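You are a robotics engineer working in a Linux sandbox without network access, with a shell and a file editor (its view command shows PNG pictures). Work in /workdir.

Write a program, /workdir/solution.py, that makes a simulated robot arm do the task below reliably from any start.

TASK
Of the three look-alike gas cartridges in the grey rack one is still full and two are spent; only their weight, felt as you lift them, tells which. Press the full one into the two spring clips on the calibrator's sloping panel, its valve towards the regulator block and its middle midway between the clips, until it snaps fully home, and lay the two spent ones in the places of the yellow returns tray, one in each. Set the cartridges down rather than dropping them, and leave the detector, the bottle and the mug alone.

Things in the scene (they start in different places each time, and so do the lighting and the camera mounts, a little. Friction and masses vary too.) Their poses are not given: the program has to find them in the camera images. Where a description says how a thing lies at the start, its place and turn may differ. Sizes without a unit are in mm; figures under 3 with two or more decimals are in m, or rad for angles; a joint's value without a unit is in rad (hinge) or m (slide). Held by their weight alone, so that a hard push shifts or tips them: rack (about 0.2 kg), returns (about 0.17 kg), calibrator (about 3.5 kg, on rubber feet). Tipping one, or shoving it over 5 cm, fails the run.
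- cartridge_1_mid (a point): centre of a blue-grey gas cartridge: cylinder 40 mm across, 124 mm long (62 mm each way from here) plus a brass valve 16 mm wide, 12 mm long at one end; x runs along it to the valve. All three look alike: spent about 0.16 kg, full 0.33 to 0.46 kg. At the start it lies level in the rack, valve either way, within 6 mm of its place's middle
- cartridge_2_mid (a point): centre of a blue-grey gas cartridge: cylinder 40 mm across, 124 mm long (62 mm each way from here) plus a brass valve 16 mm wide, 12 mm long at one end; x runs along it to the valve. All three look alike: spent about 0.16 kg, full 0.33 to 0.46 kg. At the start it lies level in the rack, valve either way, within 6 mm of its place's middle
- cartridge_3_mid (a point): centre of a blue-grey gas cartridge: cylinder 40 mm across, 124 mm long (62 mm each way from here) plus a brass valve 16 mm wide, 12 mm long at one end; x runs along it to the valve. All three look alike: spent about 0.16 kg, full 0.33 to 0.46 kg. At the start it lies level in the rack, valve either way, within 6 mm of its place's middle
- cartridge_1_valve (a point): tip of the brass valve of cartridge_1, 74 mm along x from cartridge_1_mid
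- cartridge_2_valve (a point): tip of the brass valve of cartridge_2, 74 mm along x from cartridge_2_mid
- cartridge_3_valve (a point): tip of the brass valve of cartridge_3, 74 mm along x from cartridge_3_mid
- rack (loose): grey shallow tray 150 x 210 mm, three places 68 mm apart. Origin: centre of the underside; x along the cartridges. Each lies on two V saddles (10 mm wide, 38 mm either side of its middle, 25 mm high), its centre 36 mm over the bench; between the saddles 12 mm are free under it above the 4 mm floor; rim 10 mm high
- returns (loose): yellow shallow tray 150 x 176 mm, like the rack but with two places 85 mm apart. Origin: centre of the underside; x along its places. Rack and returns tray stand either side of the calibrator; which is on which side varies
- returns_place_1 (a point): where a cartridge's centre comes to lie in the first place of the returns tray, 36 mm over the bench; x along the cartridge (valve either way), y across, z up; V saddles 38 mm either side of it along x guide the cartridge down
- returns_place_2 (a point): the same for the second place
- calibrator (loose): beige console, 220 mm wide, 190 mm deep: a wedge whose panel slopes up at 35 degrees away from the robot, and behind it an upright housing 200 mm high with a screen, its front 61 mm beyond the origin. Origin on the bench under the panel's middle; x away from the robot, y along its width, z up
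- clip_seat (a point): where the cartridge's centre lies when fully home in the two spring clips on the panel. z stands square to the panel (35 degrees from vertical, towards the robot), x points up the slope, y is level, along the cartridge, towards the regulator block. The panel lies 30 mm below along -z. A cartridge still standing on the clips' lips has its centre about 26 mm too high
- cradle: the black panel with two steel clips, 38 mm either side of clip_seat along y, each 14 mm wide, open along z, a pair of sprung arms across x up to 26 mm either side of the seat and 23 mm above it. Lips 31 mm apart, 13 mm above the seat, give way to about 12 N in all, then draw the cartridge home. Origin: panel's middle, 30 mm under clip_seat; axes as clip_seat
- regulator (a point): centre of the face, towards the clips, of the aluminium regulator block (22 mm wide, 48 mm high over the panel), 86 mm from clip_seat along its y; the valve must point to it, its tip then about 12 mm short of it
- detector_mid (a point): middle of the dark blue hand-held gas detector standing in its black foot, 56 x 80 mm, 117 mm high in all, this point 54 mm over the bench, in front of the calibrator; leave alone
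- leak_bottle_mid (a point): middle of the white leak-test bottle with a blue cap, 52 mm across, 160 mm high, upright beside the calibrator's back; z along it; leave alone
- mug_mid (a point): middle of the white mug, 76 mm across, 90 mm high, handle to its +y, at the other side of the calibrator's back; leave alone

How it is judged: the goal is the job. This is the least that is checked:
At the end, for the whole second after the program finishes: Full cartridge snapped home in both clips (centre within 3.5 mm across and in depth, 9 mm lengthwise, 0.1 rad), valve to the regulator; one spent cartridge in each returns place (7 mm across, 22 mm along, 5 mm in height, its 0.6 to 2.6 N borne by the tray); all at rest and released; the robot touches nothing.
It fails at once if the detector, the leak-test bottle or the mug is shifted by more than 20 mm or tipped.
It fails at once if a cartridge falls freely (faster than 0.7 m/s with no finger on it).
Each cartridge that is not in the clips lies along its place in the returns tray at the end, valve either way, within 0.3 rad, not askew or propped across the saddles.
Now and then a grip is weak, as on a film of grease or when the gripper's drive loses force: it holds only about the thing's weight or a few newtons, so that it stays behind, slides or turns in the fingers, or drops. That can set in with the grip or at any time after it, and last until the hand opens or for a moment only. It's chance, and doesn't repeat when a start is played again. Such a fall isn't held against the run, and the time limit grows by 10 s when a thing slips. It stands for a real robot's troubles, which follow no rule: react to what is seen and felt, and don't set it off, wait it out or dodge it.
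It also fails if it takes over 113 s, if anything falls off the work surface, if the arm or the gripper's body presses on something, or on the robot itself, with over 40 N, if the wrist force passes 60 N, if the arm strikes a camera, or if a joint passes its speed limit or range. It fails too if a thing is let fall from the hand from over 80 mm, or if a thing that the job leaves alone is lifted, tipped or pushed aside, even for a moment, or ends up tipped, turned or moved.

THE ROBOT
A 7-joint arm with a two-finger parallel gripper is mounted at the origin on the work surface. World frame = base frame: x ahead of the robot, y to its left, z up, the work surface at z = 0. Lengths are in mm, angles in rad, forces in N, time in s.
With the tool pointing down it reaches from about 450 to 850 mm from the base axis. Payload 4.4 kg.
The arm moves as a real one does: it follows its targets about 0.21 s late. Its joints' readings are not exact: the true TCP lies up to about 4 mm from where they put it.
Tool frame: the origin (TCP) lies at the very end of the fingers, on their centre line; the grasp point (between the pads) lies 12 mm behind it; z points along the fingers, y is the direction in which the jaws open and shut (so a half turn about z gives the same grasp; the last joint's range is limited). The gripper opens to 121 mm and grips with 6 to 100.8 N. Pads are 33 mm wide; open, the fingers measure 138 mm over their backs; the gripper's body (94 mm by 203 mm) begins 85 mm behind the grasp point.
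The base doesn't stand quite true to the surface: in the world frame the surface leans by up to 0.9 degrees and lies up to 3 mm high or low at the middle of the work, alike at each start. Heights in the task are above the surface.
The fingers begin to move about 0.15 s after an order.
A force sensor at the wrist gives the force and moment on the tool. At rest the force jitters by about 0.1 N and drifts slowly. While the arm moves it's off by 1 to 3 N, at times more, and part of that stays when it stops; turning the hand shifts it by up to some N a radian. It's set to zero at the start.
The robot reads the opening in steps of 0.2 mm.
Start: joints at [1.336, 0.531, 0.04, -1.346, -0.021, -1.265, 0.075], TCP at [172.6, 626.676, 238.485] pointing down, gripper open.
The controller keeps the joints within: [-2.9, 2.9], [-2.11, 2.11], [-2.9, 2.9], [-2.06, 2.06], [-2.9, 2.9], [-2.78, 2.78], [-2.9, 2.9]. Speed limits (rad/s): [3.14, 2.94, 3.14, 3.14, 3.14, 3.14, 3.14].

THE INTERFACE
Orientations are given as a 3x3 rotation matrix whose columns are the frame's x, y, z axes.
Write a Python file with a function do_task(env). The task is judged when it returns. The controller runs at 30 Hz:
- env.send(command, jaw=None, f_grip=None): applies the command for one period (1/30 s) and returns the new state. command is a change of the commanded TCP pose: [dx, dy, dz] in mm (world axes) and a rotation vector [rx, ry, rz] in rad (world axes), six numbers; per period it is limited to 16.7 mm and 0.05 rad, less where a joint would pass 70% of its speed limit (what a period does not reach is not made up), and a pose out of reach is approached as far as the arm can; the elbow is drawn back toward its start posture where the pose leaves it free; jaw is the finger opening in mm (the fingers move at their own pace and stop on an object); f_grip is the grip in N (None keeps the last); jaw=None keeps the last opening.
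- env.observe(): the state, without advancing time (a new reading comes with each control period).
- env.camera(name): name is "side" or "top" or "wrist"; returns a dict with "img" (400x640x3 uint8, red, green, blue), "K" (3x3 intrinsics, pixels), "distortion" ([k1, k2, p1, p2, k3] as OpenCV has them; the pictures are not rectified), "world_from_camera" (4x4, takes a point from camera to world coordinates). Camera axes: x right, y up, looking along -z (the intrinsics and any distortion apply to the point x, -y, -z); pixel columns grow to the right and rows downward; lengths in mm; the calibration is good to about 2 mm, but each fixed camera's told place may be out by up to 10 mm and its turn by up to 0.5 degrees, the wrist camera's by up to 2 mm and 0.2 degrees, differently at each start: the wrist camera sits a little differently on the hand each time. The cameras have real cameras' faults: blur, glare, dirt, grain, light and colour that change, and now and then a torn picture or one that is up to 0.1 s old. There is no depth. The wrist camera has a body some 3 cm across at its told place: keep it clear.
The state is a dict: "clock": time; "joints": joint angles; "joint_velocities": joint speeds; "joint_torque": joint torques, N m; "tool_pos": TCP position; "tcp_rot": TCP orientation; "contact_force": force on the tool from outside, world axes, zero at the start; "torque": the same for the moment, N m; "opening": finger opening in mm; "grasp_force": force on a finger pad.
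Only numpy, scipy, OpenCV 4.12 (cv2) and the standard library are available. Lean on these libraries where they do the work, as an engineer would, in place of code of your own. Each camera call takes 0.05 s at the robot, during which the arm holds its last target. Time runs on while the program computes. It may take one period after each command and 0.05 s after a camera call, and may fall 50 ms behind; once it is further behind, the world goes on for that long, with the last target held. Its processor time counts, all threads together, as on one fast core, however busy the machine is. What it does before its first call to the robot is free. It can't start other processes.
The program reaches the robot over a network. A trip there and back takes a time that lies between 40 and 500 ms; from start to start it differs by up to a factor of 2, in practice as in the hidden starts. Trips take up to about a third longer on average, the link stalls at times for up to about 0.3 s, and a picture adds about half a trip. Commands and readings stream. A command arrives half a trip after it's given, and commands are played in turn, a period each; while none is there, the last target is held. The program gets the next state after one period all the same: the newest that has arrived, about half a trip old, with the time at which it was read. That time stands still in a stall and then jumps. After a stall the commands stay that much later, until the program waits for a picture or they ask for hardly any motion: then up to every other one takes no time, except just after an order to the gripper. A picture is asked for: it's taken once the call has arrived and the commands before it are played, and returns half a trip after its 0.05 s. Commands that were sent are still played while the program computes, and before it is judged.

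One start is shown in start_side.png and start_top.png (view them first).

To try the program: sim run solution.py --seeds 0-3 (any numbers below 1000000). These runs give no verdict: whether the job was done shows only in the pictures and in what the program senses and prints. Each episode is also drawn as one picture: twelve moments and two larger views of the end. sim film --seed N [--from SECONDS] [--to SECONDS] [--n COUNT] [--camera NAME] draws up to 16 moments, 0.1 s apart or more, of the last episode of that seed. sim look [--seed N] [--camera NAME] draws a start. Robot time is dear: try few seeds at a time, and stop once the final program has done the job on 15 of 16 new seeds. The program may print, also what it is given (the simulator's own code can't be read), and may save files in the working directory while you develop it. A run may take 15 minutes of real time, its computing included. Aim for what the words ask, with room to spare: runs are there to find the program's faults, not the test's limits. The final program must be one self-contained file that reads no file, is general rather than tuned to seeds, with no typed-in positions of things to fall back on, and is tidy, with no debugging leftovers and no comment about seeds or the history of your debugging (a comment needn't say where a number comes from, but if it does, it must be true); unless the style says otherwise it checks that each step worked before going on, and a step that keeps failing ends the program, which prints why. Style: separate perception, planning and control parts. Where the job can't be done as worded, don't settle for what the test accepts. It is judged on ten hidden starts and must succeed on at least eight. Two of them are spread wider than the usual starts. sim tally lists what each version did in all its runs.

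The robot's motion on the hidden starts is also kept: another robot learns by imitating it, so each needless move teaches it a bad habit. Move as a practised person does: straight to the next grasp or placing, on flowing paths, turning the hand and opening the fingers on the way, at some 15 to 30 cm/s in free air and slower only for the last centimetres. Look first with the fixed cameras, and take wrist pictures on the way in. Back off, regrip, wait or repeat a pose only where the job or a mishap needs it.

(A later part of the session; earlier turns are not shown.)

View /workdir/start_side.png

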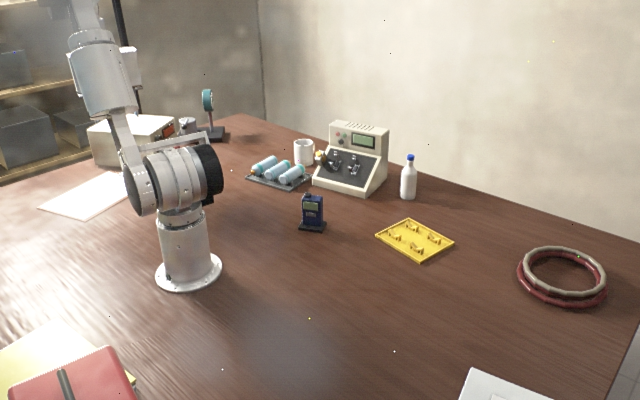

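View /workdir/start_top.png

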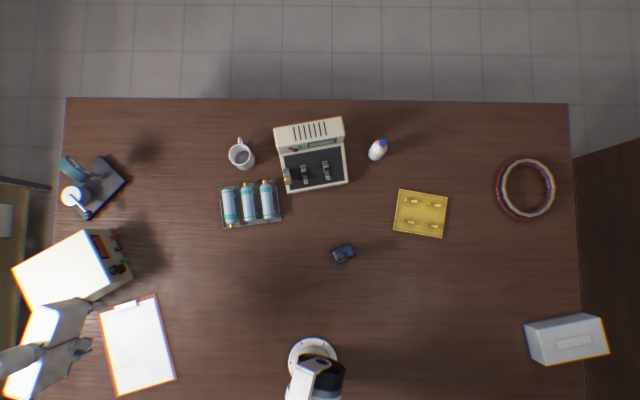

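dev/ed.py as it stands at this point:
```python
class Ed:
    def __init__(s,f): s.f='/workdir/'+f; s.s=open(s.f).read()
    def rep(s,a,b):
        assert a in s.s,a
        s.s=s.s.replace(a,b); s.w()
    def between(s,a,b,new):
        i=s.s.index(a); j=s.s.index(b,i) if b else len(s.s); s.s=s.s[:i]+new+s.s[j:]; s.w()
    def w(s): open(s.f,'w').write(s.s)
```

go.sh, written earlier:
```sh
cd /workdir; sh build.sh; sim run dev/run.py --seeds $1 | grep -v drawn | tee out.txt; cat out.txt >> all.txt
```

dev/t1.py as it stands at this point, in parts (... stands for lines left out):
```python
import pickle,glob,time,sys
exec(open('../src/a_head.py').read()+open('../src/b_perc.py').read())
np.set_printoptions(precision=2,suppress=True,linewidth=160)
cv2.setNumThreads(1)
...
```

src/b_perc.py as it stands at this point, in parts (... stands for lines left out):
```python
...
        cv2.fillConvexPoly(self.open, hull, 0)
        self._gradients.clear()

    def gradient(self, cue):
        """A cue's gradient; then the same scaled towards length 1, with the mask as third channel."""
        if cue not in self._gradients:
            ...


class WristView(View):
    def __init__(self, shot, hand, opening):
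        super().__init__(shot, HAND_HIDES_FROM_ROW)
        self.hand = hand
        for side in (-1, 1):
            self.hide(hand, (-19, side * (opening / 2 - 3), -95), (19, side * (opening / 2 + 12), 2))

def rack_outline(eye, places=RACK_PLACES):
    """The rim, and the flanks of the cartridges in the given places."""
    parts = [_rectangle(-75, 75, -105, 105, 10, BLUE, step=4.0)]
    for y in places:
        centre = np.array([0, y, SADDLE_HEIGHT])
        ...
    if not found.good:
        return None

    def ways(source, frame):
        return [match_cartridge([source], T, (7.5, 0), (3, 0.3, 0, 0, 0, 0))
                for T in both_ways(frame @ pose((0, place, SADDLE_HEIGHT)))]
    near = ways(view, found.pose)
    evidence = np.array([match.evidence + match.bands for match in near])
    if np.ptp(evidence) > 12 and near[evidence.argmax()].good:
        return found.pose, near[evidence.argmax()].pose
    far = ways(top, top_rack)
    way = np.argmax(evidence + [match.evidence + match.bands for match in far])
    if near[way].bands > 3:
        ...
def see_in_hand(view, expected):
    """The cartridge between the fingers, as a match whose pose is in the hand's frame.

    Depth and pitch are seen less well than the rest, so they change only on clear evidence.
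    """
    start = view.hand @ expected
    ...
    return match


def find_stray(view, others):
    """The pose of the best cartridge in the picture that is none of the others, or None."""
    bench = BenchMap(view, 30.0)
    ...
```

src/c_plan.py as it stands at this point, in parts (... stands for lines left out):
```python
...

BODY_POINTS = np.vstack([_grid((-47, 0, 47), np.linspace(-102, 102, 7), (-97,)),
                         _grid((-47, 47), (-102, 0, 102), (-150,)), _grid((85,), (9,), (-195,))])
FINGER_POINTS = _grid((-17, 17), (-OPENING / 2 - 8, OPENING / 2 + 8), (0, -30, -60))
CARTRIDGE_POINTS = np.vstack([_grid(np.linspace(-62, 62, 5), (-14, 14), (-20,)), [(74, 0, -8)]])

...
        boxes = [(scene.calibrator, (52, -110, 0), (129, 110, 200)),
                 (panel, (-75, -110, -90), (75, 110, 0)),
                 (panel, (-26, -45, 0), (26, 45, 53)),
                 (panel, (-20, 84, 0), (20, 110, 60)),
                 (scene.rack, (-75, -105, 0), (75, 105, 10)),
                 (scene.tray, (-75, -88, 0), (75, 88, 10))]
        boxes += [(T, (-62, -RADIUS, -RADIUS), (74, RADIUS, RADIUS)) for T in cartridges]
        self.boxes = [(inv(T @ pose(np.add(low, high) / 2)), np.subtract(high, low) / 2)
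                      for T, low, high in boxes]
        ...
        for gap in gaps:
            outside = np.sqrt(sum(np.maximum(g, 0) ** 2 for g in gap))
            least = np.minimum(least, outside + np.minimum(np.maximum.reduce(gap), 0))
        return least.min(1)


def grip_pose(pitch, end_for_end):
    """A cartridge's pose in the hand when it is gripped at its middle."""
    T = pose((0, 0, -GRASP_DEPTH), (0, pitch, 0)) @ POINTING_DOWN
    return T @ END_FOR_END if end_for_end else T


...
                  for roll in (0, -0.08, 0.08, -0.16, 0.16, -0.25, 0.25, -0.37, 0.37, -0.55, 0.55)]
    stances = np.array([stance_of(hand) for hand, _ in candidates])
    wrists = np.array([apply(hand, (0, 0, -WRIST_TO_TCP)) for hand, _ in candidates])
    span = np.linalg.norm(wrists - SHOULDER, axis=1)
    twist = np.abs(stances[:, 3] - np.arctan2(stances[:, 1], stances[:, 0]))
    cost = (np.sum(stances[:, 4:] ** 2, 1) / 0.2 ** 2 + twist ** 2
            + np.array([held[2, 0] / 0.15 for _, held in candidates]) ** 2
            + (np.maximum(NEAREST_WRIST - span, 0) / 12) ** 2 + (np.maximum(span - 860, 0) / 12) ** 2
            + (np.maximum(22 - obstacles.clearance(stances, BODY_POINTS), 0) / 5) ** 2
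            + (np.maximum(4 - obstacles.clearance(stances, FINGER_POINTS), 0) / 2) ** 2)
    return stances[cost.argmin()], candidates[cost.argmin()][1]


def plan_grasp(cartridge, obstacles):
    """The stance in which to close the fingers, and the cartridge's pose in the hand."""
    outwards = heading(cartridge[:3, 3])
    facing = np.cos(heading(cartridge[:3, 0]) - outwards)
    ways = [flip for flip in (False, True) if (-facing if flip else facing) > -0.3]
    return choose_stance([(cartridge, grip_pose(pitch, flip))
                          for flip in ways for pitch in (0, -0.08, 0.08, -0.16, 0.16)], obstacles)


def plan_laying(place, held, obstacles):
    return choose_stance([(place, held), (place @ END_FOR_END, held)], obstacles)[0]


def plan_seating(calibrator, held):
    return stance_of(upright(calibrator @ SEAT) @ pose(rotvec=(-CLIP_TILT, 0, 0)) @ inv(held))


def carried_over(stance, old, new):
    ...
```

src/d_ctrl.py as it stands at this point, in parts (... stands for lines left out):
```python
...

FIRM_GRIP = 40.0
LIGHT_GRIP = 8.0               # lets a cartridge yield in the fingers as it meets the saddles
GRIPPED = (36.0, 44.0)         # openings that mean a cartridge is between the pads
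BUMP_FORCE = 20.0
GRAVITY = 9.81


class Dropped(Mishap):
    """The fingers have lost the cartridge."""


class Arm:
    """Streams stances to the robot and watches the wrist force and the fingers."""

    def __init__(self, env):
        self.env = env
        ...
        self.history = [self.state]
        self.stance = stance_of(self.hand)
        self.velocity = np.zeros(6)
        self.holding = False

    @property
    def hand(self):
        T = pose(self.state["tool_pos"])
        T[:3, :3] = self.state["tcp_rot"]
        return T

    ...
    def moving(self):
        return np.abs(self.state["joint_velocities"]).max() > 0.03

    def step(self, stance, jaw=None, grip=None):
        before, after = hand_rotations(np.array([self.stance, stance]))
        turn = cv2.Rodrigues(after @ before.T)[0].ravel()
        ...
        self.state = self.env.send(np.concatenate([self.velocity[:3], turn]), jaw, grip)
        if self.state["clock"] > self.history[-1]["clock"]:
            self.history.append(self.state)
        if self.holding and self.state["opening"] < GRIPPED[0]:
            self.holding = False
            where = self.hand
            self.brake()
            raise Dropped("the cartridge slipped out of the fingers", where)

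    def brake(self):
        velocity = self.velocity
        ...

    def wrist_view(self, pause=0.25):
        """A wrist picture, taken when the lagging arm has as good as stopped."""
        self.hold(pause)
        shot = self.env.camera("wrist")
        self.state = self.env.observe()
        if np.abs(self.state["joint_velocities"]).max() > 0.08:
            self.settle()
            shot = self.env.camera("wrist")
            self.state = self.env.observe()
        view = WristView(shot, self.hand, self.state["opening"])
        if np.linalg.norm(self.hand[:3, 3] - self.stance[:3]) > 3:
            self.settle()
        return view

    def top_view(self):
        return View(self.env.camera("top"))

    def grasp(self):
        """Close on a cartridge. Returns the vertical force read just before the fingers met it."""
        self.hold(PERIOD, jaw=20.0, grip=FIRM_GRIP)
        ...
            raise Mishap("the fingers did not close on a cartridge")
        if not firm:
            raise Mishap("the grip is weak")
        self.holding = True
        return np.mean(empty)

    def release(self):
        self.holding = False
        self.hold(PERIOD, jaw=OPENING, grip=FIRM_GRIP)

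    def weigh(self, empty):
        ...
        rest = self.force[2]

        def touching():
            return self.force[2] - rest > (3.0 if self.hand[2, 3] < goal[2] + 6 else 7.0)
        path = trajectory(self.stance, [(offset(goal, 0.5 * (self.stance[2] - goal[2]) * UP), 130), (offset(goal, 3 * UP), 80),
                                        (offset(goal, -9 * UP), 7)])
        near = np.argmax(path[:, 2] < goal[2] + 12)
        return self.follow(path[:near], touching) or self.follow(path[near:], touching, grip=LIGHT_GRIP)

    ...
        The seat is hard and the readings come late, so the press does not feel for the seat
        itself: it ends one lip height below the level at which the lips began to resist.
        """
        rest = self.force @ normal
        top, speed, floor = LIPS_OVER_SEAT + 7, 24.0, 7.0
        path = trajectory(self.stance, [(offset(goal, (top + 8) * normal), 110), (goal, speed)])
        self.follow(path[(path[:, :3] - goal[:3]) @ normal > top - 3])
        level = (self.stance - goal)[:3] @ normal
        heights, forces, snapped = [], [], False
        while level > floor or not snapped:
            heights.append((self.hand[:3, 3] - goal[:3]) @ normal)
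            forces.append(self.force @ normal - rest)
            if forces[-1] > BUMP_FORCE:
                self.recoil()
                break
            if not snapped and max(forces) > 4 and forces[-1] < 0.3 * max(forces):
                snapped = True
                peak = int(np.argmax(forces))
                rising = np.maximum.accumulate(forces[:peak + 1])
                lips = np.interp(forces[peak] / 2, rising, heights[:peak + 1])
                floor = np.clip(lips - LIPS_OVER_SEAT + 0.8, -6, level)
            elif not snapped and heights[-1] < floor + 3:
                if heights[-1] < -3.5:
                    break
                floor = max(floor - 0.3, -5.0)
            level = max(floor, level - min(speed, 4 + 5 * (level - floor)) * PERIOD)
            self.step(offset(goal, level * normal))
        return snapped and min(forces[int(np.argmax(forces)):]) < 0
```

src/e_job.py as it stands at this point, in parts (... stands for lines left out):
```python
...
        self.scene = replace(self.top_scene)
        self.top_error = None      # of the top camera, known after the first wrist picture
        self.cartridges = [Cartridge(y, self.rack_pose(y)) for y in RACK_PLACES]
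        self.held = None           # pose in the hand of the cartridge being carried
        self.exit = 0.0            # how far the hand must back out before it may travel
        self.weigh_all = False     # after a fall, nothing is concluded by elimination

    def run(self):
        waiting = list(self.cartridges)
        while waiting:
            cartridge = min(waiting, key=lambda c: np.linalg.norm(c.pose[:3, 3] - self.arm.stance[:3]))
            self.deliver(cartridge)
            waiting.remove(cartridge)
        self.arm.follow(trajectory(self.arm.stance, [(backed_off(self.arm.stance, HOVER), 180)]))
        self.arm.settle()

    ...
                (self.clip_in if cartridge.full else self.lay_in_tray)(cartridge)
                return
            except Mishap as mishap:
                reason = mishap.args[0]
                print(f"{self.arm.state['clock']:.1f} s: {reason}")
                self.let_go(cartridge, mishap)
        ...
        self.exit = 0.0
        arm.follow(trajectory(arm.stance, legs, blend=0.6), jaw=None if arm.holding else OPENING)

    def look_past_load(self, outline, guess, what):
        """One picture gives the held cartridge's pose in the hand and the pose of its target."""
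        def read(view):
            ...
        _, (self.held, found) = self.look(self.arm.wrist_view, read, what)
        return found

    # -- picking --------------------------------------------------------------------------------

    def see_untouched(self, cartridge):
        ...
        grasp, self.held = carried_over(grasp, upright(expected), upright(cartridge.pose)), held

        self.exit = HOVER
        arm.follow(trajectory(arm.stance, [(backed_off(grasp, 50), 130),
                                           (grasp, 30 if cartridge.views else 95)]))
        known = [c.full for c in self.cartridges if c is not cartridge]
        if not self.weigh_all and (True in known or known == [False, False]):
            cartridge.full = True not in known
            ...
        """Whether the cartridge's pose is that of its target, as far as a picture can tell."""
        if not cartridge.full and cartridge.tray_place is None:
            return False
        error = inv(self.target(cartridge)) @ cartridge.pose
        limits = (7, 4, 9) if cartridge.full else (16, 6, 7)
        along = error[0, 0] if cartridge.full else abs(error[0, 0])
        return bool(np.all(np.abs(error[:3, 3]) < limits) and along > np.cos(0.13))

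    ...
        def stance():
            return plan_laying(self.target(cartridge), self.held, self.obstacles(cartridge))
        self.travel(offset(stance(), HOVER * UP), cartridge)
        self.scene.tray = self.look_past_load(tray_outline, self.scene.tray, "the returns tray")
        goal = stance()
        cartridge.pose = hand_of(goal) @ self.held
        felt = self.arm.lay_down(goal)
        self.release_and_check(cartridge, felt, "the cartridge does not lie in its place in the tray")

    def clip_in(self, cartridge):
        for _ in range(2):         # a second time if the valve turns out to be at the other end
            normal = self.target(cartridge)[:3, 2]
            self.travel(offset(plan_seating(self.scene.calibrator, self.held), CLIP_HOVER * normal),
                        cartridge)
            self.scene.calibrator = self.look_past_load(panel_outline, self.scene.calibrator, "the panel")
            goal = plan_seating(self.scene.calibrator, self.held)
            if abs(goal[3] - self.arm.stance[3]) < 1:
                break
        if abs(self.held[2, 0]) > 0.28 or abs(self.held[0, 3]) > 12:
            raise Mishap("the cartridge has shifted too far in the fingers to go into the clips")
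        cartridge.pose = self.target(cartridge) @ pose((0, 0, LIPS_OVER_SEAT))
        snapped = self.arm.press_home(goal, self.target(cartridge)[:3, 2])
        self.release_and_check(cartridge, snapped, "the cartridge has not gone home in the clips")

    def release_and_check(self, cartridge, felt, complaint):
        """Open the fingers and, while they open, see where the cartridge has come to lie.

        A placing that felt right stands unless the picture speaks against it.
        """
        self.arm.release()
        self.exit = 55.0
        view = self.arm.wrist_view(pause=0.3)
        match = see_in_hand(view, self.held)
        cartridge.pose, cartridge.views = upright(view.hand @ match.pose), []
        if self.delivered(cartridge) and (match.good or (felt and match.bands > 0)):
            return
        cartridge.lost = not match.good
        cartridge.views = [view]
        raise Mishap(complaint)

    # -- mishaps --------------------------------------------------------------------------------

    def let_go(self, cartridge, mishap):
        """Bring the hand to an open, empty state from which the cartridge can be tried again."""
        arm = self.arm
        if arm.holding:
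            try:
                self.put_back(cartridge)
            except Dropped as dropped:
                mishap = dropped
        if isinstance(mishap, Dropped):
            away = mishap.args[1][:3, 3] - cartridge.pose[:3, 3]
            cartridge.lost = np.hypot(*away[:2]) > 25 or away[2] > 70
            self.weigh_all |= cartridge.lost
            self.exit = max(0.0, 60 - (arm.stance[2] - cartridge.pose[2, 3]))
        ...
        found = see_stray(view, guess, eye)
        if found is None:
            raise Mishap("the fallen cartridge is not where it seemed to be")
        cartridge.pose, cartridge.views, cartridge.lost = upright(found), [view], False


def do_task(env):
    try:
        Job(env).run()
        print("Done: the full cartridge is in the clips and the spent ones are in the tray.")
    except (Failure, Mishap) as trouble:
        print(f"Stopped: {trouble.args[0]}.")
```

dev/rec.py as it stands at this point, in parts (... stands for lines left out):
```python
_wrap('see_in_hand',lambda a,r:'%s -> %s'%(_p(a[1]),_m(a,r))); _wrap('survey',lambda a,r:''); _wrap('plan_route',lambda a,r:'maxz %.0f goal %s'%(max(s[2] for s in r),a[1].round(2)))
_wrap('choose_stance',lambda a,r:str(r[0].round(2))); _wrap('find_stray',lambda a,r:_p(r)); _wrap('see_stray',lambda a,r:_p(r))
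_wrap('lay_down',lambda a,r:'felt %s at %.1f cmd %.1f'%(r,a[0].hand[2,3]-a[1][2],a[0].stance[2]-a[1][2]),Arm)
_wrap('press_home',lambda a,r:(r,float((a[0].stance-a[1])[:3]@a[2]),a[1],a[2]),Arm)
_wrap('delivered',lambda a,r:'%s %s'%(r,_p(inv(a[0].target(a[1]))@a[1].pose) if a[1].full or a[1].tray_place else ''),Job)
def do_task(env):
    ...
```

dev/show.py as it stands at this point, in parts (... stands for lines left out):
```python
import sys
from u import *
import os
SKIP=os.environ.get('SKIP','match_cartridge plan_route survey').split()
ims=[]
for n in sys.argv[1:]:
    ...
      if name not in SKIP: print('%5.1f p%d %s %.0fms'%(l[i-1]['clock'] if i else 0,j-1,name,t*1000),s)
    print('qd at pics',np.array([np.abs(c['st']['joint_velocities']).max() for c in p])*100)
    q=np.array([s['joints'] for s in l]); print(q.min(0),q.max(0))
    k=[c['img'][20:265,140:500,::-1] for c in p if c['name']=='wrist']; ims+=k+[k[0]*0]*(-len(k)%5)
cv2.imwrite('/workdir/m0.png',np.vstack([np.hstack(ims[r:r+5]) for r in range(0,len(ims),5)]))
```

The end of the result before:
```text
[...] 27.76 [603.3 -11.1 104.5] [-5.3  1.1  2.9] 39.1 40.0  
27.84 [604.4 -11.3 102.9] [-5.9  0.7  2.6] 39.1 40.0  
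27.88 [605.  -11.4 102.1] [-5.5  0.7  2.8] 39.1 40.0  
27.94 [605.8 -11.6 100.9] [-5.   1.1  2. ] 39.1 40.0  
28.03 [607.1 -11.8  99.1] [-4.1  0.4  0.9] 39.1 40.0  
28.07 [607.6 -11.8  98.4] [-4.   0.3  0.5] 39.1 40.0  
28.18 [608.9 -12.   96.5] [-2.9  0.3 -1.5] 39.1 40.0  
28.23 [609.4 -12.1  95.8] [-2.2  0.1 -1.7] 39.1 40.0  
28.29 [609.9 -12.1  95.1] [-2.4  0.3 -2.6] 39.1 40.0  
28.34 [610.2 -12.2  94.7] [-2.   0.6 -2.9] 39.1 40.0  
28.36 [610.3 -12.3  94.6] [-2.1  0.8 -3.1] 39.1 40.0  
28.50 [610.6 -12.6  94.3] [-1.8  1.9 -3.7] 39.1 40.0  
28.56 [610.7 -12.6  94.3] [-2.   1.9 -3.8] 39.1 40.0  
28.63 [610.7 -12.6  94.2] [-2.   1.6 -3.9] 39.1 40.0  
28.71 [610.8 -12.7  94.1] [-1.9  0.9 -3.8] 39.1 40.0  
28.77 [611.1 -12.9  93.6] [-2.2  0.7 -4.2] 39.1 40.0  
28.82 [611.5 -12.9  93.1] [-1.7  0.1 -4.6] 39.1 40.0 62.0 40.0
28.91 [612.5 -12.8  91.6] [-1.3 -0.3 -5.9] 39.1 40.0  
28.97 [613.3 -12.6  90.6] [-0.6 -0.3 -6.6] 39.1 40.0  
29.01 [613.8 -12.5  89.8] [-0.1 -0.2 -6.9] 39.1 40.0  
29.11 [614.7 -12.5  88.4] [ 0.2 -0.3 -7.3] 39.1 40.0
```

```bash
cd /workdir/dev; python3 - <<'E'
from ed import Ed
e=Ed('src/b_perc.py')
e.rep("parts = [_rectangle(-75, 75, -105, 105, 10, BLUE, step=4.0)]","parts = [_rectangle(-75, 75, -105, 105, 10, BLUE, step=4.0),\n             _rectangle(-71.5, 71.5, -101.5, 101.5, 10, BLUE, inward=-1, step=rim_step)]".replace("rim_step","9.0"))
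e.rep("def ways(source, frame):","def ways(source, frame, span):"); e.rep("T, (7.5, 0), (3, 0.3","T, (span, 0), (3, 0.3")
e.rep("ways(view, found.pose)","ways(view, found.pose, 12)"); e.rep("ways(top, top_rack)","ways(top, top_rack, 7.5)")
e.between("    Depth and pitch are seen","def find_stray",'''    Its depth is seen too poorly to be of use. A turn is believed only on clear evidence.
    """
    start = view.hand @ expected
    match = match_cartridge([view], start, (6, 3), (4, 1.5, 0, 0, 0, 0.005))
    if match.agreement < 0.5:
        starts = [start @ pose(rotvec=(0, pitch, 0)) for pitch in (-0.6, -0.3, 0.0, 0.3, 0.6)]
        moved = best_of(match_cartridge([view], T, (21, 6), (10, 4, 2, 0, 0.12, 0.02))
                        for T in starts + [start @ END_FOR_END])
        if moved.agreement > max(0.55, match.agreement + 0.25):
            match = moved
    match.pose = inv(view.hand) @ match.pose
    return match


''')
e.rep('''    def __init__(self, shot, hand, opening):
        super().__init__(shot, HAND_HIDES_FROM_ROW)
''','''    def __init__(self, shot, hand, opening):
        super().__init__(shot, HAND_HIDES_FROM_ROW)
''')
e.rep("    def gradient(self, cue):",'''    def hide_cartridge(self, T):
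        self.hide(T, (-64, -21, -8), (76, 21, 12))

    def gradient(self, cue):''')

e=Ed('src/c_plan.py')
e.rep("FINGER_POINTS = _grid((-17, 17), (-OPENING / 2 - 8, OPENING / 2 + 8), (0, -30, -60))",
"FINGER_POINTS = np.vstack([_grid(np.linspace(-17, 17, 4), np.add(OPENING / 2, (0, 7)), (0,)),\n                           _grid((-17, 17), (OPENING / 2 + 8,), (-20, -55))])\nFINGER_POINTS = np.vstack([FINGER_POINTS, FINGER_POINTS * (1, -1, 1)])")
e.rep("""(20, 110, 60)),
                 (scene.rack, (-75, -105, 0), (75, 105, 10)),
                 (scene.tray, (-75, -88, 0), (75, 88, 10))]
""","""(20, 110, 60))]
        for T, y in ((scene.rack, 105), (scene.tray, 88)):
            for side in (-1, 1):
                boxes += [(T, (side * 73 - 2, -y, 0), (side * 73 + 2, y, 10)),
                          (T, (-75, side * (y - 2) - 2, 0), (75, side * (y - 2) + 2, 10)),
                          (T, (side * 38 - 5, 16 - y, 0), (side * 38 + 5, y - 16, 25))]
""")
e.rep('''def grip_pose(pitch, end_for_end):
    """A cartridge's pose in the hand when it is gripped at its middle."""
    T = pose((0, 0, -GRASP_DEPTH), (0, pitch, 0)) @ POINTING_DOWN
''','''def grip_pose(end_for_end, pitch, along, depth):
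    """A cartridge's pose in the hand."""
    T = pose((0, 0, -depth), (0, pitch, 0)) @ pose((along, 0, 0)) @ POINTING_DOWN
''')
e.rep("""            + np.array([held[2, 0] / 0.15 for _, held in candidates]) ** 2
""","""            + (helds[:, 2, 0] / 0.15) ** 2 + (helds[:, 0, 3] / 10) ** 2
            + ((helds[:, 2, 3] + GRASP_DEPTH) / 3) ** 2
""")
e.rep("    span = np.linalg","    helds = np.array([held for _, held in candidates])\n    span = np.linalg")
e.rep("np.maximum(4 - obstacles.clearance(stances, FINGER_POINTS), 0) / 2","np.maximum(7 - obstacles.clearance(stances, FINGER_POINTS), 0) / 2")
e.between("def plan_grasp","def plan_laying",'''def plan_grasp(cartridge, obstacles):
    """The stance in which to close the fingers, and the cartridge's pose in the hand.

    The grip is at the middle, unless the fingers find no room there.
    """
    facing = np.cos(heading(cartridge[:3, 0]) - heading(cartridge[:3, 3]))
    ways = [flip for flip in (False, True) if (-facing if flip else facing) > -0.3]
    for alongs, depths in (((0,), (GRASP_DEPTH,)), ((0, -10, 10, -26, 26), (GRASP_DEPTH, 4))):
        grips = product(ways, (0, -0.08, 0.08, -0.16, 0.16), alongs, depths)
        stance, held = choose_stance([(cartridge, grip_pose(*grip)) for grip in grips], obstacles)
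        if obstacles.finger_room(stance) > 5:
            break
    return stance, held


''')
e.rep("        return least.min(1)\n",'''        return least.min(1)

    def finger_room(self, stance):
        return self.clearance(stance[None], FINGER_POINTS)[0]
''')
e=Ed('src/a_head.py'); e.rep("replace\n","replace\nfrom itertools import product\n")

e=Ed('src/d_ctrl.py')
e.rep("GRIPPED = (36.0, 44.0)         # openings that mean a cartridge is between the pads\n","GRIPPED = (37.5, 44.0)         # openings that mean a cartridge is well between the pads\nEMPTY_BELOW = 33.0\n")
e.rep("GRAVITY = 9.81\n","GRAVITY = 9.81\n")
e.rep('''    """The fingers have lost the cartridge."""
''','''    """The fingers have lost the cartridge."""

    def __init__(self, where):
        super().__init__("the cartridge slipped out of the fingers")
        self.where = where
''')
e.rep('''        self.holding = False

    @property
    def hand''','''        self.holding = False
        self.grip_opening = None
        self.hand_in_camera = inv(env.camera("wrist")["world_from_camera"]) @ self.hand

    @property
    def hand''')
e.rep('''< GRIPPED[0]:
            self.holding = False
            where = self.hand
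            self.brake()
            raise Dropped("the cartridge slipped out of the fingers", where)''','''< EMPTY_BELOW:
            self.holding = False
            dropped = Dropped(self.hand[:3, 3])
            self.brake()
            raise dropped''')
e.rep("    def step(self",'''    @property
    def at_fingertips(self):
        """The cartridge has slid to the very end of the pads, so that they close a little more."""
        return self.state["opening"] < self.grip_opening - 0.5

    def step(self''')
e.between("        self.hold(pause)\n","    def top_view",'''        self.hold(pause)
        for _ in range(2):
            shot = self.env.camera("wrist")
            self.state = self.env.observe()
            hand = shot["world_from_camera"] @ self.hand_in_camera
            if np.linalg.norm(hand[:3, 3] - self.stance[:3]) < 2.5:
                break
            self.settle()
        return WristView(shot, hand, self.state["opening"])

''')
e.rep('''        self.holding = True
''','''        self.holding = True
        self.grip_opening = min(self.state["opening"], 2 * RADIUS - 0.9)
''')
e.rep("jaw=OPENING, grip=FIRM_GRIP)","jaw=OPENING)")
e.rep("(offset(goal, 3 * UP), 80),\n                                        (offset(goal, -9 * UP), 7)])","(offset(goal, 3 * UP), 70),\n                                        (offset(goal, -13 * UP), 8)])")
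e.rep("path[:, 2] < goal[2] + 12","path[:, 2] < goal[2] + 16")
e.rep("(3.0 if self.hand[2, 3] < goal[2] + 6 else 7.0)","(2.8 if self.hand[2, 3] < goal[2] + 6 else 5.5)")
e.rep('''    def grasp(self):''','''    def feel_way(self, goal, start):
        """Go on to the stance goal, creeping from the stance start, where the fingers have little room."""
        rest = self.force
        path = trajectory(self.stance, [(start, 80), (goal, 6)])
        if self.follow(path, lambda: np.linalg.norm(self.force - rest) > 5):
            self.recoil()

    def grasp(self):''')
e.between("        rest = self.force @ normal",None,'''        rest = self.force @ normal
        top, speed, floor = LIPS_OVER_SEAT + 4, 24.0, 5.0
        if (self.stance - goal)[:3] @ normal > top + 12:
            path = trajectory(self.stance, [(offset(goal, (top + 11) * normal), 110), (goal, speed)])
            self.follow(path[(path[:, :3] - goal[:3]) @ normal > top])
        level = (self.stance - goal)[:3] @ normal
        heights, forces, yielded = [], [], False
        deadline = self.state["clock"] + 4.0
        while self.state["clock"] < deadline:
            heights.append((self.hand[:3, 3] - goal[:3]) @ normal)
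            forces.append(self.force @ normal - rest)
            peak = int(np.argmax(forces))
            drawn_in = yielded and min(forces[peak:]) < 0.5
            if forces[-1] > BUMP_FORCE + 4:
                self.recoil()
                return yielded
            if not yielded and forces[peak] > 5 and forces[-1] < 0.6 * forces[peak]:
                lips = np.interp(forces[peak] / 2, np.maximum.accumulate(forces), heights)
                yielded = lips - heights[-1] > 7
                if yielded:
                    floor = np.clip(lips - LIPS_OVER_SEAT + 0.8, -6, level)
            weak = self.state["grasp_force"] < FIRM_GRIP / 4 and heights[-1] < LIPS_OVER_SEAT - 2
            if (drawn_in and level == floor) or heights[-1] < floor + 1.2 or (weak and not yielded):
                return drawn_in
            level = max(floor, level - min(speed, 5 + 5 * (level - floor)) * PERIOD)
            self.step(offset(goal, level * normal))
        return False


''')

e=Ed('src/e_job.py')
e.between("        waiting = list(self.cartridges)","        self.arm.follow(trajectory(self.arm.stance, [(backed_off",'''        """Start with the cartridge nearest the tray, so that none is carried over the others."""
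        for cartridge in sorted(self.cartridges,
                                key=lambda c: np.linalg.norm(c.pose[:3, 3] - self.scene.tray[:3, 3])):
            self.deliver(cartridge)
''')
e.rep("        self.held = None  ","        self.tray_seen = False     # by the wrist camera\n        self.held = None  ")
e.between("    def look_past_load","    # -- picking",'''    def look_past_load(self, cartridge, outline, guess, height_spread, what):
        """One picture gives the held cartridge's pose in the hand and the pose of its target."""
        if self.arm.at_fingertips:
            self.held = shifted(self.held, (0, 0, -self.held[2, 3]))

        def read(view):
            load = see_in_hand(view, self.held)
            held = load.pose if load.evidence > 0 else self.held
            for T in [view.hand @ held] + self.others(cartridge):
                view.hide_cartridge(T)
            match = match_standing(view, outline, guess, 20, height_spread)
            return (held, match.pose) if match.good else None
        _, (self.held, found) = self.look(self.arm.wrist_view, read, what)
        return found

''')
e.rep("self.scene.tray = self.look_past_load(tray_outline, self.scene.tray, \"the returns tray\")","self.scene.tray = self.look_past_load(cartridge, tray_outline, self.scene.tray,\n                                              0.3 if self.tray_seen else 5.0, \"the returns tray\")\n        self.tray_seen = True")
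e.rep("self.look_past_load(panel_outline, self.scene.calibrator, \"the panel\")","self.look_past_load(cartridge, panel_outline, self.scene.calibrator,\n                                                        5.0, \"the panel\")")
e.rep("""        arm.follow(trajectory(arm.stance, [(backed_off(grasp, 50), 130),
                                           (grasp, 30 if cartridge.views else 95)]))
""","""        if self.obstacles(cartridge).finger_room(grasp) < (12 if cartridge.views else 4):
            arm.feel_way(grasp, backed_off(grasp, 18))
        else:
            arm.follow(trajectory(arm.stance, [(backed_off(grasp, 50), 130), (grasp, 95)]))
""")
e.rep("""        error = inv(self.target(cartridge)) @ cartridge.pose
        limits = (7, 4, 9) if cartridge.full else (16, 6, 7)
""","""        error = inv(self.target(cartridge)) @ cartridge.pose
        limits = (7, 4, 9) if cartridge.full else (16, 6, 7)
""")
e.between("        cartridge.pose = hand_of(goal) @ self.held\n        felt","    def clip_in",'''        cartridge.pose = self.target(cartridge)
        self.arm.lay_down(goal)
        self.release_and_check(cartridge, "the cartridge does not lie in its place in the tray")

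''')
e.between("        cartridge.pose = self.target(cartridge) @ pose((0, 0, LIPS","    # -- mishaps",'''        normal = self.target(cartridge)[:3, 2]
        cartridge.pose, cartridge.views = shifted(self.target(cartridge), LIPS_OVER_SEAT * normal), []
        self.exit = 45.0
        if not self.arm.press_home(goal, normal):
            print(f"{self.arm.state['clock']:.1f} s: no snap, taking a new grip on the clips' lips")
            cartridge.lost = True
            if not self.arm.press_home(self.regrip_on_lips(normal), normal):
                raise Mishap("the cartridge does not snap into the clips")
        self.release_and_check(cartridge, "the cartridge has not stayed in the clips")

    def regrip_on_lips(self, normal):
        """Grip the cartridge anew where it stands on the lips. Returns the new stance for the seat."""
        arm = self.arm
        arm.release()
        arm.hold(0.2)
        self.held = shifted(self.held, (0, 0, -GRASP_DEPTH - self.held[2, 3]))
        goal = plan_seating(self.scene.calibrator, self.held)
        arm.follow(trajectory(arm.stance, [(offset(goal, (LIPS_OVER_SEAT + 1) * normal), 60)]))
        match = see_in_hand(arm.wrist_view(), self.held)
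        if match.bands < 1 or abs(match.pose[0, 3] - self.held[0, 3]) > 5:
            raise Mishap("the cartridge does not stand on the clips' lips")
        arm.grasp()
        arm.hold(0.2)
        return goal

    def release_and_check(self, cartridge, complaint):
        """Open the fingers and, while they open, see that the cartridge lies where it was felt to."""
        self.arm.release()
        self.exit = 55.0
        view = self.arm.wrist_view(pause=0.3)
        match = see_in_hand(view, self.held)
        target = self.target(cartridge)
        seen = upright(view.hand @ match.pose)
        cartridge.pose = shifted(seen, -apply(inv(target), seen[:3, 3])[2] * target[:3, 2])
        cartridge.lost = not (self.delivered(cartridge) and (match.good or match.bands > 1))
        if cartridge.lost:
            raise Mishap(complaint)

''')
e.rep("""        if arm.holding:
            try:""","""        if arm.holding and not cartridge.lost:
            try:""")
e.rep("mishap.args[1][:3, 3] - cartridge.pose[:3, 3]","mishap.where - cartridge.pose[:3, 3]")
e.rep("cartridge.lost = np.hypot(*away[:2]) > 25 or away[2] > 70","cartridge.lost = bool(cartridge.views) or np.hypot(*away[:2]) > 15 or away[2] > 45")
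e.rep("mishap.args[0]","str(mishap)"); e.rep("trouble.args[0]","trouble")
e.rep("""        cartridge.pose, cartridge.views, cartridge.lost = upright(found), [view], False
""","""        cartridge.pose, cartridge.views, cartridge.lost = upright(found), [view], False
        if self.on_bare_bench(found):
            level = pose((*found[:2, 3], self.scene.rack[2, 3] + RADIUS), (0, 0, heading(found[:3, 0])))
            cartridge.pose = refine_outline([view], cartridge_outline, level, (10, 10, 0, 0, 0, 0.05)).pose
            cartridge.views = []

    def on_bare_bench(self, T):
        axis = apply(T, np.outer((-60, 0, 72), (1, 0, 0)))
        footprints = ((self.scene.rack, (0, 0), (75, 105)), (self.scene.tray, (0, 0), (75, 88)),
                      (self.scene.calibrator, (34, 0), (95, 110)))
        return not any(np.all(np.abs(apply(inv(frame), axis)[:, :2] - centre) < half, 1).any()
                       for frame, centre, half in footprints)
""")
e=Ed('dev/rec.py'); e.rep("a[1],a[2]),Arm)","a[1].round(2),a[2].round(2)),Arm)")
e.rep("    finally: ","""    finally:
        l=_E.log; print('weak',[(round(s['clock'],1),round(s['grasp_force'],1)) for a,s in zip(l,l[1:]) if a['grasp_force']>30>s['grasp_force'] and not any(x['f']==8 or x['jaw']==62 for x in l if 0<=s['clock']-x['clock']<1)])
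        """)
e=Ed('dev/show.py'); e.rep("for c in p if c['name']=='wrist']","for c in p[1:] if c['name']=='wrist']"); e.rep("'match_cartridge plan_route survey'","'match_cartridge plan_route survey choose_stance'")
E
cd ..; sh go.sh 6-9; cd dev; python3 show.py $(awk '/rec r/{print $2}' ../out.txt) | grep -v '^  0.0' | sed 's/from.*->//; s/pit -\?0.00.//g'
```

```text
seed 6: ran (42.42 s, 0.41 s of it while the program computed)
  peaks (forces smoothed over 0.04 s; joint_speed as a share of its limit): {'wrist_N': 17.41, 'joint_speed': 0.45}
  printed:
    rec r2302231297
    7.5 s: weighed 0.14 kg
    21.1 s: weighed 0.18 kg
    Done: the full cartridge is in the clips and the spent ones are in the tray.
    weak []
seed 7: ran (42.3 s, 0.25 s of it while the program computed)
  peaks (forces smoothed over 0.04 s; joint_speed as a share of its limit): {'wrist_N': 16.55, 'joint_speed': 0.2}
  printed:
    rec r2301302456
    9.1 s: weighed 0.39 kg
    Done: the full cartridge is in the clips and the spent ones are in the tray.
    weak []
seed 8: ran (43.12 s, 0.16 s of it while the program computed)
  peaks (forces smoothed over 0.04 s; joint_speed as a share of its limit): {'wrist_N': 16.9, 'joint_speed': 0.48}
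  printed:
    rec r2302519103
    7.0 s: weighed 0.16 kg
    21.4 s: weighed 0.19 kg
    Done: the full cartridge is in the clips and the spent ones are in the tray.
    weak []
seed 9: ran (45.19 s, 0.23 s of it while the program computed)
  peaks (forces smoothed over 0.04 s; joint_speed as a share of its limit): {'wrist_N': 17.31, 'joint_speed': 0.43}
  printed:
    rec r2301688391
    7.0 s: weighed 0.42 kg
    31.8 s: the cartridge slipped out of the fingers
    Done: the full cartridge is in the clips and the spent ones are in the tray.
    weak [(31.0, 9.3)]
4 run
== r2302231297
  3.6 p2 match_standing 130ms <lambda>  [474.7 298.2  -0.3] yaw -0.061  a0.77 e116.2 b0.0
 10.5 p3 see_in_hand 28ms [ 0.  0. -9.] yaw -3.142  -> [ 0.3 -1.3 -9. ] yaw -3.142  a0.71 e16.2 b8.0
 10.5 p3 match_standing 26ms tray_outline  [ 449.  -331.9   -5.1] yaw 0.145  a0.97 e64.0 b0.0
 12.6 p3 lay_down 97ms felt True at 6.2 cmd -1.1
 13.0 p4 see_in_hand 40ms [ 0.3 -1.3 -9. ] yaw -3.142  -> [ 0.5 -0.9 -9. ] yaw 3.139  a0.68 e18.9 b8.8
 13.0 p4 delivered 0ms True [ 0.5 -0.6  0. ] yaw -3.139 
 17.1 p5 match_standing 76ms <lambda>  [475.6 298.4  -1.7] yaw -0.061  a0.88 e124.1 b0.0
 24.2 p6 see_in_hand 39ms [ 0.  0. -9.] yaw 0.000  -> [-0.  -1.8 -9. ] yaw 0.000  a0.58 e14.7 b12.2
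 24.2 p6 match_standing 32ms tray_outline  [ 450.4 -334.5   -5.1] yaw 0.149  a0.94 e37.2 b0.0
 26.1 p6 lay_down 92ms felt True at 5.2 cmd -0.5
 26.4 p7 see_in_hand 36ms [-0.  -1.8 -9. ] yaw 0.000  -> [-0.5 -1.  -9. ] yaw -0.003  a0.66 e23.4 b14.9
 26.4 p7 delivered 0ms True [-0.1 -0.8  0. ] yaw 0.002 
 30.4 p8 match_standing 44ms <lambda>  [476.1 298.4  -2. ] yaw -0.060  a0.84 e104.5 b0.0
 35.4 p9 see_in_hand 32ms [ 0.  0. -9.] yaw 0.000  -> [-0.1 -0.4 -9. ] yaw -0.002  a0.82 e27.4 b15.8
 35.4 p9 match_standing 48ms panel_outline  [646.  -11.8   4.4] yaw -0.041  a0.90 e52.6 b0.0
 38.7 p9 press_home 146ms (np.True_, -3.2188942210501437, array([632.16, -11.15,  90.66,   1.53,  -0.02,  -0.37]), array([-0.58,  0.02,  0.82]))
 39.0 p10 see_in_hand 40ms [-0.1 -0.4 -9. ] yaw -0.002  -> [ 0.1 -1.7 -9. ] yaw -0.002  a0.78 e32.2 b11.8
 39.0 p10 delivered 0ms True [0.  0.2 0. ] yaw 0.000 
qd at pics [0.1  0.29 3.49 2.77 0.86 1.16 1.09 0.34 0.54 3.27 1.73]
[-0.57  0.3  -0.33 -2.03 -0.19 -1.27 -1.49] [ 1.34  0.69  0.06 -1.35  0.21 -0.32  0.77]
== r2301302456
  4.9 p2 match_standing 123ms <lambda>  [ 545.9 -267.4   -1.6] yaw 0.137  a0.84 e133.4 b0.0
 11.4 p3 see_in_hand 40ms [ 0.  0. -9.] yaw 0.000  -> [-0.3 -1.5 -9. ] yaw -0.001  a0.78 e25.5 b15.4
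 11.4 p3 match_standing 48ms panel_outline  [651.6  16.    3. ] yaw -0.099  a0.88 e54.9 b0.0
 14.5 p3 press_home 140ms (np.True_, -2.6148278148499937, array([638.87,  17.69,  89.69,   1.47,  -0.04,  -0.37]), array([-0.57,  0.06,  0.82]))
 14.8 p4 see_in_hand 36ms [-0.3 -1.5 -9. ] yaw -0.001  -> [-0.3 -2.1 -9. ] yaw -0.002  a0.67 e24.8 b7.1
 14.8 p4 delivered 0ms True [ 0.1 -0.3  0. ] yaw 0.001 
 17.7 p5 match_standing 64ms <lambda>  [ 544.7 -266.6   -2.1] yaw 0.136  a0.87 e118.7 b0.0
 23.5 p6 see_in_hand 35ms [ 0.  0. -9.] yaw 0.000  -> [-0.1 -1.8 -9. ] yaw -0.000  a0.61 e16.4 b15.4
 23.5 p6 match_standing 36ms tray_outline  [508.8 359.8  -0. ] yaw -0.082  a0.98 e53.5 b0.0
 26.1 p6 lay_down 132ms felt True at -3.2 cmd -6.9
 26.5 p7 see_in_hand 24ms [-0.1 -1.8 -9. ] yaw -0.000  -> [ 0.3 -0.6 -9. ] yaw -0.002  a0.62 e21.6 b13.4
 26.5 p7 delivered 0ms True [ 0.5 -1.1  0. ] yaw 0.002 
 30.6 p8 match_standing 68ms <lambda>  [ 543.6 -265.2   -3.1] yaw 0.136  a0.87 e101.8 b0.0
 36.2 p9 see_in_hand 36ms [ 0.  0. -9.] yaw -3.142  -> [ 0.5 -2.3 -9. ] yaw -3.141  a0.67 e14.2 b8.3
 36.2 p9 match_standing 32ms tray_outline  [508.4 359.6   0.3] yaw -0.088  a0.90 e48.2 b0.0
 38.8 p9 lay_down 127ms felt True at -3.0 cmd -6.4
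 39.1 p10 see_in_hand 28ms [ 0.5 -2.3 -9. ] yaw -3.141  -> [ 0.2 -2.  -9. ] yaw 3.140  a0.64 e18.1 b7.5
 39.1 p10 delivered 0ms True [-0.3 -0.5  0. ] yaw -3.140 
qd at pics [0.14 0.13 7.04 3.18 2.49 5.29 0.9  0.1  1.   1.01 0.27]
[-0.49  0.26 -0.41 -2.02 -0.2  -1.27 -1.3 ] [ 1.34  0.75  0.08 -1.35  0.3  -0.32  0.8 ]
== r2302519103
  3.3 p2 match_standing 84ms <lambda>  [415.1 274.3  -3.1] yaw -0.047  a0.90 e130.0 b0.0
 10.3 p3 see_in_hand 27ms [ 0.  0. -9.] yaw 0.000  -> [-0.5 -2.6 -9. ] yaw 0.001  a0.70 e21.1 b15.2
 10.3 p3 match_standing 24ms tray_outline  [ 351.8 -339.5    3.2] yaw -0.095  a0.97 e53.2 b0.0
 13.3 p3 lay_down 128ms felt True at -5.0 cmd -9.6
 13.6 p4 see_in_hand 36ms [-0.5 -2.6 -9. ] yaw 0.001  -> [-0.6 -2.3 -9. ] yaw -0.002  a0.63 e20.9 b16.3
 13.6 p4 delivered 0ms True [-0.  -0.4 -0. ] yaw 0.004 
 17.8 p5 match_standing 64ms <lambda>  [415.6 274.9  -2.2] yaw -0.048  a0.91 e128.9 b0.0
 24.5 p6 see_in_hand 24ms [ 0.  0. -9.] yaw -3.142  -> [ 0.5 -3.8 -9. ] yaw 3.141  a0.62 e12.5 b7.3
 24.5 p6 match_standing 26ms tray_outline  [ 353.  -339.3    3.1] yaw -0.092  a0.98 e43.5 b0.0
 27.3 p6 lay_down 127ms felt True at -3.8 cmd -8.3
 27.7 p7 see_in_hand 22ms [ 0.5 -3.8 -9. ] yaw 3.141  -> [ 0.5 -2.3 -9. ] yaw 3.138  a0.70 e19.8 b7.5
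 27.7 p7 delivered 0ms True [ 0.1 -1.6  0. ] yaw -3.139 
 31.7 p8 match_standing 64ms <lambda>  [416.2 275.3  -2.1] yaw -0.047  a0.84 e105.8 b0.0
 36.7 p9 see_in_hand 52ms [ 0.  0. -9.] yaw 0.000  -> [ 0.1 -1.4 -9. ] yaw -0.001  a0.87 e30.0 b17.1
 36.7 p9 match_standing 51ms panel_outline  [631.3  19.5   2.8] yaw 0.121  a0.89 e52.8 b0.0
 39.6 p9 press_home 140ms (np.True_, -2.2187292156161913, array([618.75,  17.96,  89.52,   1.69,   0.04,  -0.37]), array([-0.57, -0.07,  0.82]))
 40.0 p10 see_in_hand 24ms [ 0.1 -1.4 -9. ] yaw -0.001  -> [ 0.2 -2.7 -9. ] yaw -0.002  a0.77 e31.4 b13.9
 40.0 p10 delivered 0ms True [-0.1  0.3  0. ] yaw 0.001 
qd at pics [0.1  0.12 2.05 3.71 0.6  0.63 0.69 0.13 1.71 2.91 1.01]
[-0.61  0.26 -0.45 -2.04 -0.08 -1.27 -1.74] [ 1.34  0.64  0.04 -1.35  0.26 -0.32  0.72]
== r2301688391
  3.4 p2 match_standing 177ms <lambda>  [536.3 338.   -3.3] yaw 0.173  a0.85 e115.8 b0.0
  9.5 p3 see_in_hand 40ms [ 0.  0. -9.] yaw 0.000  -> [-0.2 -0.1 -9. ] yaw -0.001  a0.85 e29.1 b17.3
  9.5 p3 match_standing 48ms panel_outline  [670.9 -14.3   2.7] yaw 0.119  a0.87 e52.7 b0.0
 12.4 p3 press_home 131ms (np.True_, -2.680917102454917, array([656.81, -15.74,  88.89,   1.69,   0.04,  -0.37]), array([-0.57, -0.07,  0.82]))
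 12.7 p4 see_in_hand 36ms [-0.2 -0.1 -9. ] yaw -0.001  -> [ 0.3 -2.6 -9. ] yaw -0.001  a0.86 e37.8 b14.3
 12.7 p4 delivered 0ms True [0.  0.5 0. ] yaw 0.000 
 15.8 p5 match_standing 76ms <lambda>  [537.  338.2  -3.4] yaw 0.174  a0.92 e131.9 b0.0
 21.6 p6 see_in_hand 40ms [ 0.  0. -9.] yaw 0.000  -> [-0.4 -0.9 -9. ] yaw 0.001  a0.73 e22.6 b17.4
 21.6 p6 match_standing 36ms tray_outline  [ 478.8 -289.3    0.1] yaw -0.170  a0.97 e52.9 b0.0
 24.1 p6 lay_down 116ms felt True at -2.0 cmd -5.3
 24.4 p7 see_in_hand 28ms [-0.4 -0.9 -9. ] yaw 0.001  -> [ 0.  -1.5 -9. ] yaw -0.000  a0.71 e27.8 b17.9
 24.4 p7 delivered 0ms True [0.5 0.5 0. ] yaw 0.001 
 28.6 p8 match_standing 67ms <lambda>  [537.5 338.5  -3.6] yaw 0.173  a0.94 e126.0 b0.0
 39.2 p10 see_in_hand 36ms [ 0.  0. -9.] yaw -3.142  -> [-0.3 -0.5 -9. ] yaw 3.141  a0.61 e12.0 b8.5
 39.2 p10 match_standing 40ms tray_outline  [ 479.8 -289.4    0.1] yaw -0.166  a0.98 e55.2 b0.0
 41.7 p10 lay_down 123ms felt True at -1.6 cmd -5.1
 42.0 p11 see_in_hand 36ms [-0.3 -0.5 -9. ] yaw 3.141  -> [-0.5 -0.4 -9. ] yaw 3.140  a0.72 e22.3 b8.4
 42.0 p11 delivered 0ms True [-0.1 -0.2  0. ] yaw -3.141 
qd at pics [0.08 0.16 4.36 4.91 1.46 6.55 2.87 1.09 1.78 0.49 1.76 0.52]
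[-0.49  0.33 -0.3  -1.98 -0.09 -1.27 -1.76] [ 1.34  0.77  0.15 -1.35  0.22 -0.36  0.59]
```

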